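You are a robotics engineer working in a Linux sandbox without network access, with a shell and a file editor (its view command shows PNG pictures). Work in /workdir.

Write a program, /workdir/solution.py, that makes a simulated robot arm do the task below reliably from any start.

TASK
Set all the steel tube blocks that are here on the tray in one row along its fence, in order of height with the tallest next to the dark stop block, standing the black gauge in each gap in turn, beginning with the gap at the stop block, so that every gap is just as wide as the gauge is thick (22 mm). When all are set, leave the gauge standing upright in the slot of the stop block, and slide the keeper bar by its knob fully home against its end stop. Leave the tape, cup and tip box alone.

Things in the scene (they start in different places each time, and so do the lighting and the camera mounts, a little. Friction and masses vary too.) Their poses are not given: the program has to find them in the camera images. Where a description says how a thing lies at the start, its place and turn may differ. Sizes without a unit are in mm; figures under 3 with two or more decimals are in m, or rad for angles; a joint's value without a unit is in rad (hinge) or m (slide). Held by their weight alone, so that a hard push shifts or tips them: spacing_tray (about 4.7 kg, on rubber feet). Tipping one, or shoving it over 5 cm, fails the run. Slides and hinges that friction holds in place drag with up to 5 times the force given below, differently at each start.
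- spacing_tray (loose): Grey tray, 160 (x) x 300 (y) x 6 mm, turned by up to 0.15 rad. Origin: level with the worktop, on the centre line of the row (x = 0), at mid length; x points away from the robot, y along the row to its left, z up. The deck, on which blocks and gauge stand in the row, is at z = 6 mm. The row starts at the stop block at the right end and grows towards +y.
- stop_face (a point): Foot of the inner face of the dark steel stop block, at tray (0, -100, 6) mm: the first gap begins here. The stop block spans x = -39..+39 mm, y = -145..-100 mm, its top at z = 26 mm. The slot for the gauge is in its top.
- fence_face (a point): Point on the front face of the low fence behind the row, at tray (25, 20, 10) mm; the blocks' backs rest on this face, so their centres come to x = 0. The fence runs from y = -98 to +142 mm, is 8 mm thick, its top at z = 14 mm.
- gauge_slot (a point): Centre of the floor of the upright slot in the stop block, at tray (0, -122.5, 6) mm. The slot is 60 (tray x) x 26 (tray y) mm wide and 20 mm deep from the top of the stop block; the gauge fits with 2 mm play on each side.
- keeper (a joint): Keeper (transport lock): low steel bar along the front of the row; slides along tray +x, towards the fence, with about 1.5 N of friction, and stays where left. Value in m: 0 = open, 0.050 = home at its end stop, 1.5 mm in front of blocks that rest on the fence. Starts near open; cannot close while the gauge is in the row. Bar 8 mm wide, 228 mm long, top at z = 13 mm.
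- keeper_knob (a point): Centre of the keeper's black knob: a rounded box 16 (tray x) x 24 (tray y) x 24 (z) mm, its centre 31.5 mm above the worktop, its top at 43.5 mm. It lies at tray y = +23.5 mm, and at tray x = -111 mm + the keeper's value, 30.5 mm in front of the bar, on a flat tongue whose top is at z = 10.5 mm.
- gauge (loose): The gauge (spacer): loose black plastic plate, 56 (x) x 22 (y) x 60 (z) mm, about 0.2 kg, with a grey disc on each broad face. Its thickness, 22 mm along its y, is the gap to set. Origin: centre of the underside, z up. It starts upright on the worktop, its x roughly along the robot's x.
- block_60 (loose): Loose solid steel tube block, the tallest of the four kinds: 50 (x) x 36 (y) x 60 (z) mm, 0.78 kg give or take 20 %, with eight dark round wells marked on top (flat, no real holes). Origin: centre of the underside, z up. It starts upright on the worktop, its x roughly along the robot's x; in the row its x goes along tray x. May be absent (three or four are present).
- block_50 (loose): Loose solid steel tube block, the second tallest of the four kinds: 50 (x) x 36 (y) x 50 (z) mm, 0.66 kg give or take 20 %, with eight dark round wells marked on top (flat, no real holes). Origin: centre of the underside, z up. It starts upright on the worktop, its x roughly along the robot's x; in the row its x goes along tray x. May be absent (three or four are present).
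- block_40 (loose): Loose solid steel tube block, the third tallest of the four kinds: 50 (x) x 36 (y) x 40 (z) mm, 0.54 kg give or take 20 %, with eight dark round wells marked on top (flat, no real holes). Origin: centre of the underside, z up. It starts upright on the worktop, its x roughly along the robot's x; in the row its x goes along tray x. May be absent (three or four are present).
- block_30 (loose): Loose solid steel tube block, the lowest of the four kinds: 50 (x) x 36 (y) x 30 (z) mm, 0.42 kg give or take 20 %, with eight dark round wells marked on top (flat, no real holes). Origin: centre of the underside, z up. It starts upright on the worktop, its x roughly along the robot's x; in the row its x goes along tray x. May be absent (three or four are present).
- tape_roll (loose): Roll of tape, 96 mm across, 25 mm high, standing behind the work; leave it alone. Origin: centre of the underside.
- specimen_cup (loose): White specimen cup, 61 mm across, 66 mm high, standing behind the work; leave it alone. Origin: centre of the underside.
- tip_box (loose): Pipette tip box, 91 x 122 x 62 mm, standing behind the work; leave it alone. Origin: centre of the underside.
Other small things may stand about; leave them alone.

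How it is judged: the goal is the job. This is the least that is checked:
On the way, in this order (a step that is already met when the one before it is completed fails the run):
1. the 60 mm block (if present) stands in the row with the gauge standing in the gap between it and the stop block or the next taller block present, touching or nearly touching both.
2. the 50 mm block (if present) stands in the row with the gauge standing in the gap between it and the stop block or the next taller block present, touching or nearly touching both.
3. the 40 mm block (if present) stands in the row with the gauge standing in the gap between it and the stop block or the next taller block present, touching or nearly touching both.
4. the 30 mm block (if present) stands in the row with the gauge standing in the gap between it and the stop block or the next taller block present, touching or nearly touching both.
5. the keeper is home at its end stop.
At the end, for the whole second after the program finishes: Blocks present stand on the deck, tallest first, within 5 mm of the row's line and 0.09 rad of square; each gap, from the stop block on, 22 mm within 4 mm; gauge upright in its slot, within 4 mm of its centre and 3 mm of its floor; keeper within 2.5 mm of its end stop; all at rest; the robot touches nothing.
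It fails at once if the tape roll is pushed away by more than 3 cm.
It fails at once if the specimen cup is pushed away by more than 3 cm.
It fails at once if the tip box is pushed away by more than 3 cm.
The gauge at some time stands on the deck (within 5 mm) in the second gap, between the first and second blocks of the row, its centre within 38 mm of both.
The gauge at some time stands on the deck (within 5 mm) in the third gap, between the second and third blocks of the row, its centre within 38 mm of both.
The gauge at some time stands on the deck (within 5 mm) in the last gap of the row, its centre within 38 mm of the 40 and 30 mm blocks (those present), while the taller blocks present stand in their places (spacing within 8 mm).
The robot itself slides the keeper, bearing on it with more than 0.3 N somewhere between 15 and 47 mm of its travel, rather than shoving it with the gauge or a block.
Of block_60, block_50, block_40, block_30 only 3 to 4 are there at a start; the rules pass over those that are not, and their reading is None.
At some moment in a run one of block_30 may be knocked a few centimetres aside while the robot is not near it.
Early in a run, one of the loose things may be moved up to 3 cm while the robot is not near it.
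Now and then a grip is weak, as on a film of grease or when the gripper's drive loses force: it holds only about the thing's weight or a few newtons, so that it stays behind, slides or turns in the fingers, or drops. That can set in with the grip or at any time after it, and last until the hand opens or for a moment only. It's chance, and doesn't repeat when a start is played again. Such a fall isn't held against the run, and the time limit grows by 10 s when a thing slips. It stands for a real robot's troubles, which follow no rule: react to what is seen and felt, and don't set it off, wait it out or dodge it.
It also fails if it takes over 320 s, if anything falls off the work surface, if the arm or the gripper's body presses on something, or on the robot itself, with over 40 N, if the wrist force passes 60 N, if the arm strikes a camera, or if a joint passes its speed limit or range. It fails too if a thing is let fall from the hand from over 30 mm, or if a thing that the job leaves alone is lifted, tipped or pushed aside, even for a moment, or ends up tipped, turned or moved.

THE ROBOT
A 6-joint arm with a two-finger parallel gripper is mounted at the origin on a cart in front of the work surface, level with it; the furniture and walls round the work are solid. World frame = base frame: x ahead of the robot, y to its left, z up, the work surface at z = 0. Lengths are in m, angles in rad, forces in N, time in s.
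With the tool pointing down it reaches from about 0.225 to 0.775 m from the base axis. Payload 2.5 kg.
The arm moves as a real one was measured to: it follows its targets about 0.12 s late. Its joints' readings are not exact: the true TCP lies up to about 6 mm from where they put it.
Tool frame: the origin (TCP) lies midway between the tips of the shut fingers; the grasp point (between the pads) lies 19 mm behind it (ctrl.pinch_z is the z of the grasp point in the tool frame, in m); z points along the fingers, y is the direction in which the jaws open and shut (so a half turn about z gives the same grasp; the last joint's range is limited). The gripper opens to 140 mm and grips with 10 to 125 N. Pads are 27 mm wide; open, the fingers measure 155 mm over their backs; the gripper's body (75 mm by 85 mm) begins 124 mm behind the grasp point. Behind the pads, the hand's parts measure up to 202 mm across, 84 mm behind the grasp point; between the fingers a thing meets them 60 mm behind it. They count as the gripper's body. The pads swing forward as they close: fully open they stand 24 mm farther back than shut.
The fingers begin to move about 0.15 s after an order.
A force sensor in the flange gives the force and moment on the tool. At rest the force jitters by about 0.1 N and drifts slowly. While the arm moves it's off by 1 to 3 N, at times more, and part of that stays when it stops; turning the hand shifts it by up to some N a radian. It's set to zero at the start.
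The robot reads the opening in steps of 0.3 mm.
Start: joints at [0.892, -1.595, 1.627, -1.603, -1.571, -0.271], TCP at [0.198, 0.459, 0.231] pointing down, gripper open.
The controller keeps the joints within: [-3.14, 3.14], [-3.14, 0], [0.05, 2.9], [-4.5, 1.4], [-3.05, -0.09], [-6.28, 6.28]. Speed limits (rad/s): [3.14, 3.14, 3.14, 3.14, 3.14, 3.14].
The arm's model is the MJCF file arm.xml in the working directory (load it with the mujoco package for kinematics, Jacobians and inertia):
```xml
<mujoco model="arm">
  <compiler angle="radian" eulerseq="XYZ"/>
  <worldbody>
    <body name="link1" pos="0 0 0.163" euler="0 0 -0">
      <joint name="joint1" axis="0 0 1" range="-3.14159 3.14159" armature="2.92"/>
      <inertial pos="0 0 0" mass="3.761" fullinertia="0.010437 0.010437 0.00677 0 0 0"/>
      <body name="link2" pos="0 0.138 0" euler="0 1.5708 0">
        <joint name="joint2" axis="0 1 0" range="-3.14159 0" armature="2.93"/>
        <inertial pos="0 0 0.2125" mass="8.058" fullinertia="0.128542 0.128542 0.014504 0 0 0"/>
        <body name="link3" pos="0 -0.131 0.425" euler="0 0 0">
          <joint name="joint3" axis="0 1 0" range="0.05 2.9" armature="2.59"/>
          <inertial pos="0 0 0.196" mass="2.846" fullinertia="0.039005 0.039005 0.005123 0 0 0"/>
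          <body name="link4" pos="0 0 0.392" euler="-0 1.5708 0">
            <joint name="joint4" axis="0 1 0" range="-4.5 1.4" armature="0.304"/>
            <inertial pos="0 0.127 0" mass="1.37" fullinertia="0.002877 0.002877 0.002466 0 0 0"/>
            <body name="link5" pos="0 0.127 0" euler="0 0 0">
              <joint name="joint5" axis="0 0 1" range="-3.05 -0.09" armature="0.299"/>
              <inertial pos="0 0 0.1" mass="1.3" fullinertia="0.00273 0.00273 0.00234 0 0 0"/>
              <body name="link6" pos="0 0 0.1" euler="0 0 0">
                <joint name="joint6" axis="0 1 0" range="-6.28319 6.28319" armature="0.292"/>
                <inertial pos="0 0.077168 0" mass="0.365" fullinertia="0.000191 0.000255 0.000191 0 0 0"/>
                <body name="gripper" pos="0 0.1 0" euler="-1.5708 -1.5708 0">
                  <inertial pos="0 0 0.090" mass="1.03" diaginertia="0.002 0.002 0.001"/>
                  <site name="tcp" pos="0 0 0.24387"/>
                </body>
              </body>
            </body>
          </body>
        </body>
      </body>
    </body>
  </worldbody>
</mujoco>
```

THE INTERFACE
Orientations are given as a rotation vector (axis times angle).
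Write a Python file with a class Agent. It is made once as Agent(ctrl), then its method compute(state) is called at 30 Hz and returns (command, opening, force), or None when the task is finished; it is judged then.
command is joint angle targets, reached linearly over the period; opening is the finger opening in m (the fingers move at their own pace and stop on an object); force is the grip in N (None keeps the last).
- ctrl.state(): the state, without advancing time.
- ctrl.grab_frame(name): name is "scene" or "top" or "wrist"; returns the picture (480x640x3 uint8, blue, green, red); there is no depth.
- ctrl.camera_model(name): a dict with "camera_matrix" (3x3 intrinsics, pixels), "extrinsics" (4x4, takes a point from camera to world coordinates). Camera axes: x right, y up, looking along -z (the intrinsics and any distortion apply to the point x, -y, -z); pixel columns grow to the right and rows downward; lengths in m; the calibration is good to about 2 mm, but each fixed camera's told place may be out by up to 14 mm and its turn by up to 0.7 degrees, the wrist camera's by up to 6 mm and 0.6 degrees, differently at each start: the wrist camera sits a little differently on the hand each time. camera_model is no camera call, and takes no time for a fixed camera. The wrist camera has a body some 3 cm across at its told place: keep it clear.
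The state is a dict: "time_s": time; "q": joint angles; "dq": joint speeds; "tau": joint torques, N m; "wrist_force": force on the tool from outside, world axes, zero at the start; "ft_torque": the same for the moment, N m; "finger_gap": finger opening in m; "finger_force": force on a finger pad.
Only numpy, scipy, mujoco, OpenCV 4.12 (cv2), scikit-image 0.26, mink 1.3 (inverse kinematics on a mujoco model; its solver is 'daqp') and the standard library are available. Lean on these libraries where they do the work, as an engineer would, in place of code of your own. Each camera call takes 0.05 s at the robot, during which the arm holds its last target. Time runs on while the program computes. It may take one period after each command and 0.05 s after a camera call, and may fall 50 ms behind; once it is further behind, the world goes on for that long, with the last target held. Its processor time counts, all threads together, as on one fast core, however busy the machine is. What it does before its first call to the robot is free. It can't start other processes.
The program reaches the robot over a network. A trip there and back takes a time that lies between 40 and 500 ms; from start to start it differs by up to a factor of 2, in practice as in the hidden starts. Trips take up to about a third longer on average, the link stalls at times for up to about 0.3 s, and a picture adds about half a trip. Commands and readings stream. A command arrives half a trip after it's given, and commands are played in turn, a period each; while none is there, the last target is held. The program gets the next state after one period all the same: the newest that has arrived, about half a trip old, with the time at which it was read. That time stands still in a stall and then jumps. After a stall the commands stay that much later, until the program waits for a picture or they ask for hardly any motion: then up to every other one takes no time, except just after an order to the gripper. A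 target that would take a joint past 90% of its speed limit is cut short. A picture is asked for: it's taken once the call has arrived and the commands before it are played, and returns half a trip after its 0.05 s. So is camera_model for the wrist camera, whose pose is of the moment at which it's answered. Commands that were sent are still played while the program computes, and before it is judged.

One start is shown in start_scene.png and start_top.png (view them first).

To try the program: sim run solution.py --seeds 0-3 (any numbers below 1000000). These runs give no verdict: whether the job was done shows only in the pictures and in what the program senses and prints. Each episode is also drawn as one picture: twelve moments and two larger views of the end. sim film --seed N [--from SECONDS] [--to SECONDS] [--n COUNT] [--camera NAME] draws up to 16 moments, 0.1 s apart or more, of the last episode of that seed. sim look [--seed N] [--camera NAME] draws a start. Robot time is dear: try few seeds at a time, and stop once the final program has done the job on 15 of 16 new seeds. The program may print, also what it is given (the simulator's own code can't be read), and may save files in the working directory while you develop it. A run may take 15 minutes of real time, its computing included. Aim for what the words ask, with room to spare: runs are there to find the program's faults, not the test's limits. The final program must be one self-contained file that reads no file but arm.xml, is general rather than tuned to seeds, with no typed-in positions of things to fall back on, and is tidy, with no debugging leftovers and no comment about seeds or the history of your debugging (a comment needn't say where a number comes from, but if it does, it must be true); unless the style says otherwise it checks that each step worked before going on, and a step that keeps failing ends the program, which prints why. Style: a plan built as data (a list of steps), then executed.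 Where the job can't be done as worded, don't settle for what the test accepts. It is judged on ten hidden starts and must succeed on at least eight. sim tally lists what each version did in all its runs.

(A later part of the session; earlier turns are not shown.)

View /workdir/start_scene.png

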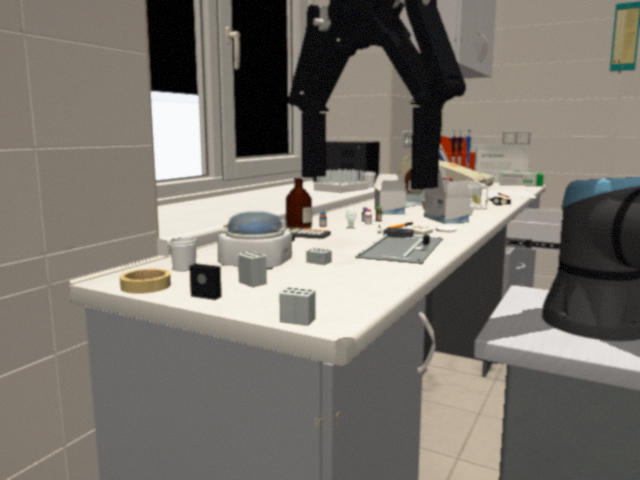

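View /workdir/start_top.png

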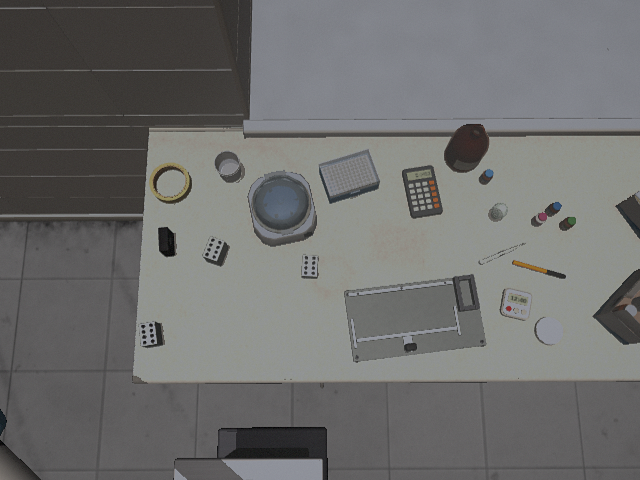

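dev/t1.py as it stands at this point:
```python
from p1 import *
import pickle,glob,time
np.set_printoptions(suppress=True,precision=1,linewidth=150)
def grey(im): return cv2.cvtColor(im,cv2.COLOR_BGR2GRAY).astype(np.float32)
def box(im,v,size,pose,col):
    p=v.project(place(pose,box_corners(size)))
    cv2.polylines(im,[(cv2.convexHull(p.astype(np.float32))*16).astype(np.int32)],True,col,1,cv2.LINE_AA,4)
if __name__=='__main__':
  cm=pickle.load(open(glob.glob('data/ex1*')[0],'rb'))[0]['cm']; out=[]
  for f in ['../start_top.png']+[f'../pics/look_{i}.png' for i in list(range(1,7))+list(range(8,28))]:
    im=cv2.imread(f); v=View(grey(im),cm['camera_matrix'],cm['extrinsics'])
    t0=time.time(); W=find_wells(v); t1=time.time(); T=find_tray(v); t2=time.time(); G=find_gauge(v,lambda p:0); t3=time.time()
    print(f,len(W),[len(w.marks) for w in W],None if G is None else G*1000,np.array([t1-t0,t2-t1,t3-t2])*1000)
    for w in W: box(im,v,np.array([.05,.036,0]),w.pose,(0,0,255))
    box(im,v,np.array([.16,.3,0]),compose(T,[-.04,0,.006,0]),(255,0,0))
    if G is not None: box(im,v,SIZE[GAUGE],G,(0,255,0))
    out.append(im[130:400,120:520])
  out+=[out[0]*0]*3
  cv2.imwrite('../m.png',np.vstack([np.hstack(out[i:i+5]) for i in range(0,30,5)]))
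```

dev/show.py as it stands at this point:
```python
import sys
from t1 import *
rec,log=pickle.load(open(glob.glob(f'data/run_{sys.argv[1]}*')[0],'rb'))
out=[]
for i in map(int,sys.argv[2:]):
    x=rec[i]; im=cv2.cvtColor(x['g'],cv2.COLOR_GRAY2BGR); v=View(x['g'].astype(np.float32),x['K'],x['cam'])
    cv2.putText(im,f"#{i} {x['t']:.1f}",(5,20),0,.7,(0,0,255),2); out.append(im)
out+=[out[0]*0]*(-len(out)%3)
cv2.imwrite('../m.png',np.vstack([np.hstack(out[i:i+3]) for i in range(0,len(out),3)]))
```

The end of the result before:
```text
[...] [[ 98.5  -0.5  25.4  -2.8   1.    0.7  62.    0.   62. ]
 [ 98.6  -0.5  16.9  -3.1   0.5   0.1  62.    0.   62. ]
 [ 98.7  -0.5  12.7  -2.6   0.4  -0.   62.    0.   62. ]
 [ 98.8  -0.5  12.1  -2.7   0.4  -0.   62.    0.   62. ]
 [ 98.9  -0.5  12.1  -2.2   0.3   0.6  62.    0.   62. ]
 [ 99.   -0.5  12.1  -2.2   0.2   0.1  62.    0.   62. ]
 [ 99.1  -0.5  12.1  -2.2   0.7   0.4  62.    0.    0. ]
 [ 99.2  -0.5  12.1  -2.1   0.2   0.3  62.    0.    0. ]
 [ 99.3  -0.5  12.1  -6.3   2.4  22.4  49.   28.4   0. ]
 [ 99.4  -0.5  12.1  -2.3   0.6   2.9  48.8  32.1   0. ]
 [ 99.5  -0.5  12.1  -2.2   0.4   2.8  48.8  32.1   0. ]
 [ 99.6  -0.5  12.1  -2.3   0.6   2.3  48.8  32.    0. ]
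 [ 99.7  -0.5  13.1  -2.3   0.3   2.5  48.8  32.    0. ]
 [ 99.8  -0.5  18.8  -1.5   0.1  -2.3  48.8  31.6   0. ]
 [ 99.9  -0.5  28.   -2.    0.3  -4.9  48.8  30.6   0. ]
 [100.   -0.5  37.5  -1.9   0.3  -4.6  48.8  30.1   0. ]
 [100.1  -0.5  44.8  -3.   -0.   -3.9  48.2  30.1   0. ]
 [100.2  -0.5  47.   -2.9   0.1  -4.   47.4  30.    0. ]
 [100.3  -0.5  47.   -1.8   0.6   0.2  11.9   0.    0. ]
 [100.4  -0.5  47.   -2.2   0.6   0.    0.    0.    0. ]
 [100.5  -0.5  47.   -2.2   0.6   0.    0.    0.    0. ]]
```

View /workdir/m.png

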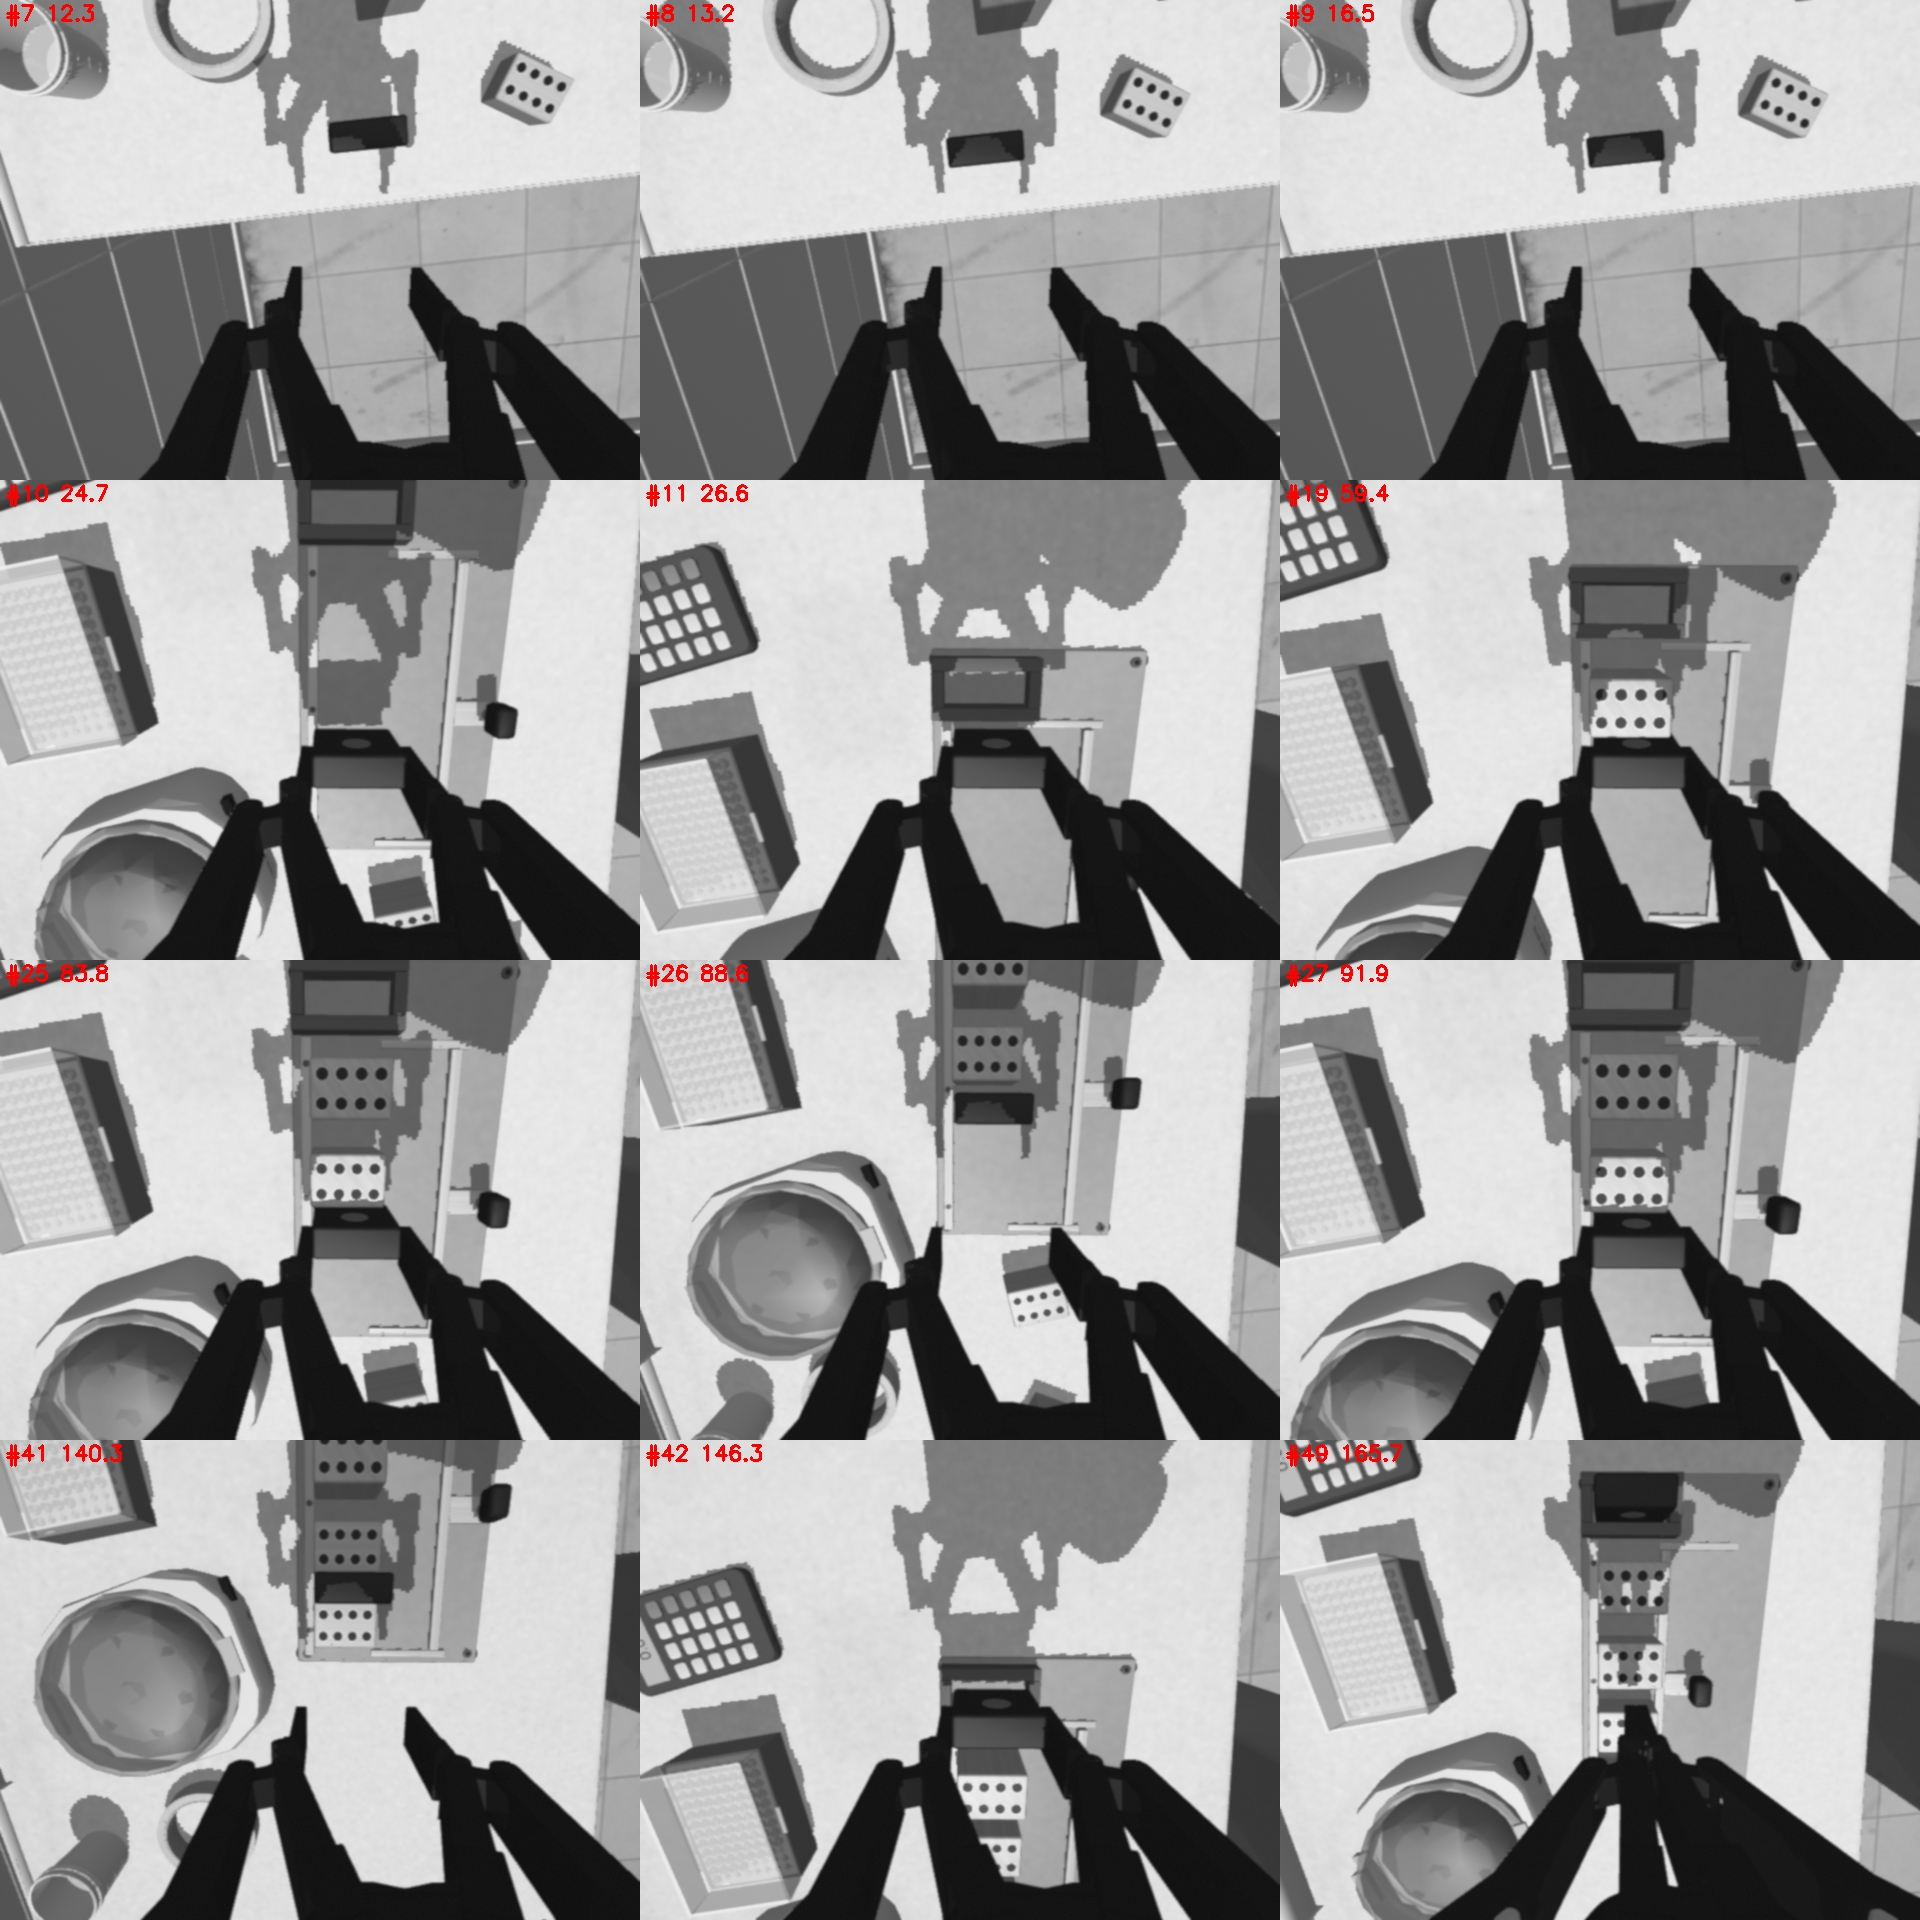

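```bash
cd /workdir/dev; cat > t4.py <<'E'
from t1 import *
rec,log=pickle.load(open(glob.glob(f'data/run_2225424*')[0],'rb'))
out=[]
def face(v,pose,side):
    xs,zs=np.meshgrid(np.arange(-35,35,.2),np.arange(70,-10,-.2)); P=np.dstack([xs,np.full_like(xs,11*side),zs])*MM
    im=v.sample(v.project(place(pose,P))); im=np.clip(im*2,0,255).astype(np.uint8); im=cv2.cvtColor(im,cv2.COLOR_GRAY2BGR)
    for z in range(0,61,10): im[(70-z)*5,::5]=(0,0,255)
    im[::5,175]=(0,0,255); return im
g=rec[10]['poses']['gauge']; a=Arm(); a.mount=rec[10]['mount']; a.offsets=rec[10]['off']
for i in (1,5,6):
    x=rec[i]; out.append(face(View(x['g'].astype(np.float32),x['K'],a.camera(x['q'])),g,-1))
for i in (11,17,19,25,27,36,42):
    x=rec[i]; out.append(face(View(x['g'].astype(np.float32),x['K'],x['cam']),compose(x['hand'],x['in_hand']),-1))
cv2.imwrite('../m2.png',np.vstack([np.hstack(out[:5]),np.hstack(out[5:])]))
for i in (44,48):
    x=rec[i]; v=View(x['g'].astype(np.float32),x['K'],x['cam']); print([(len(w.marks),relative(x['tray'],w.pose)*1000) for w in find_wells(v)])
E
python t4.py; python show.py 2225424 44 48 46 1 2 4
```

View /workdir/m2.png

View /workdir/m.png

```text
[(8, array([-0.1, -1.8, 56.4,  4.3])), (8, array([-0.2, 56.2, 45.9,  0.5])), (8, array([ -0.2, 114.6,  34.9,  -0.4]))]
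[(8, array([-0.2, 56.3, 45. , -0.4])), (8, array([ -0.2, 114.5,  35.1,  -1.8])), (8, array([-0.1, -1.7, 56.8,  0.6]))]
```

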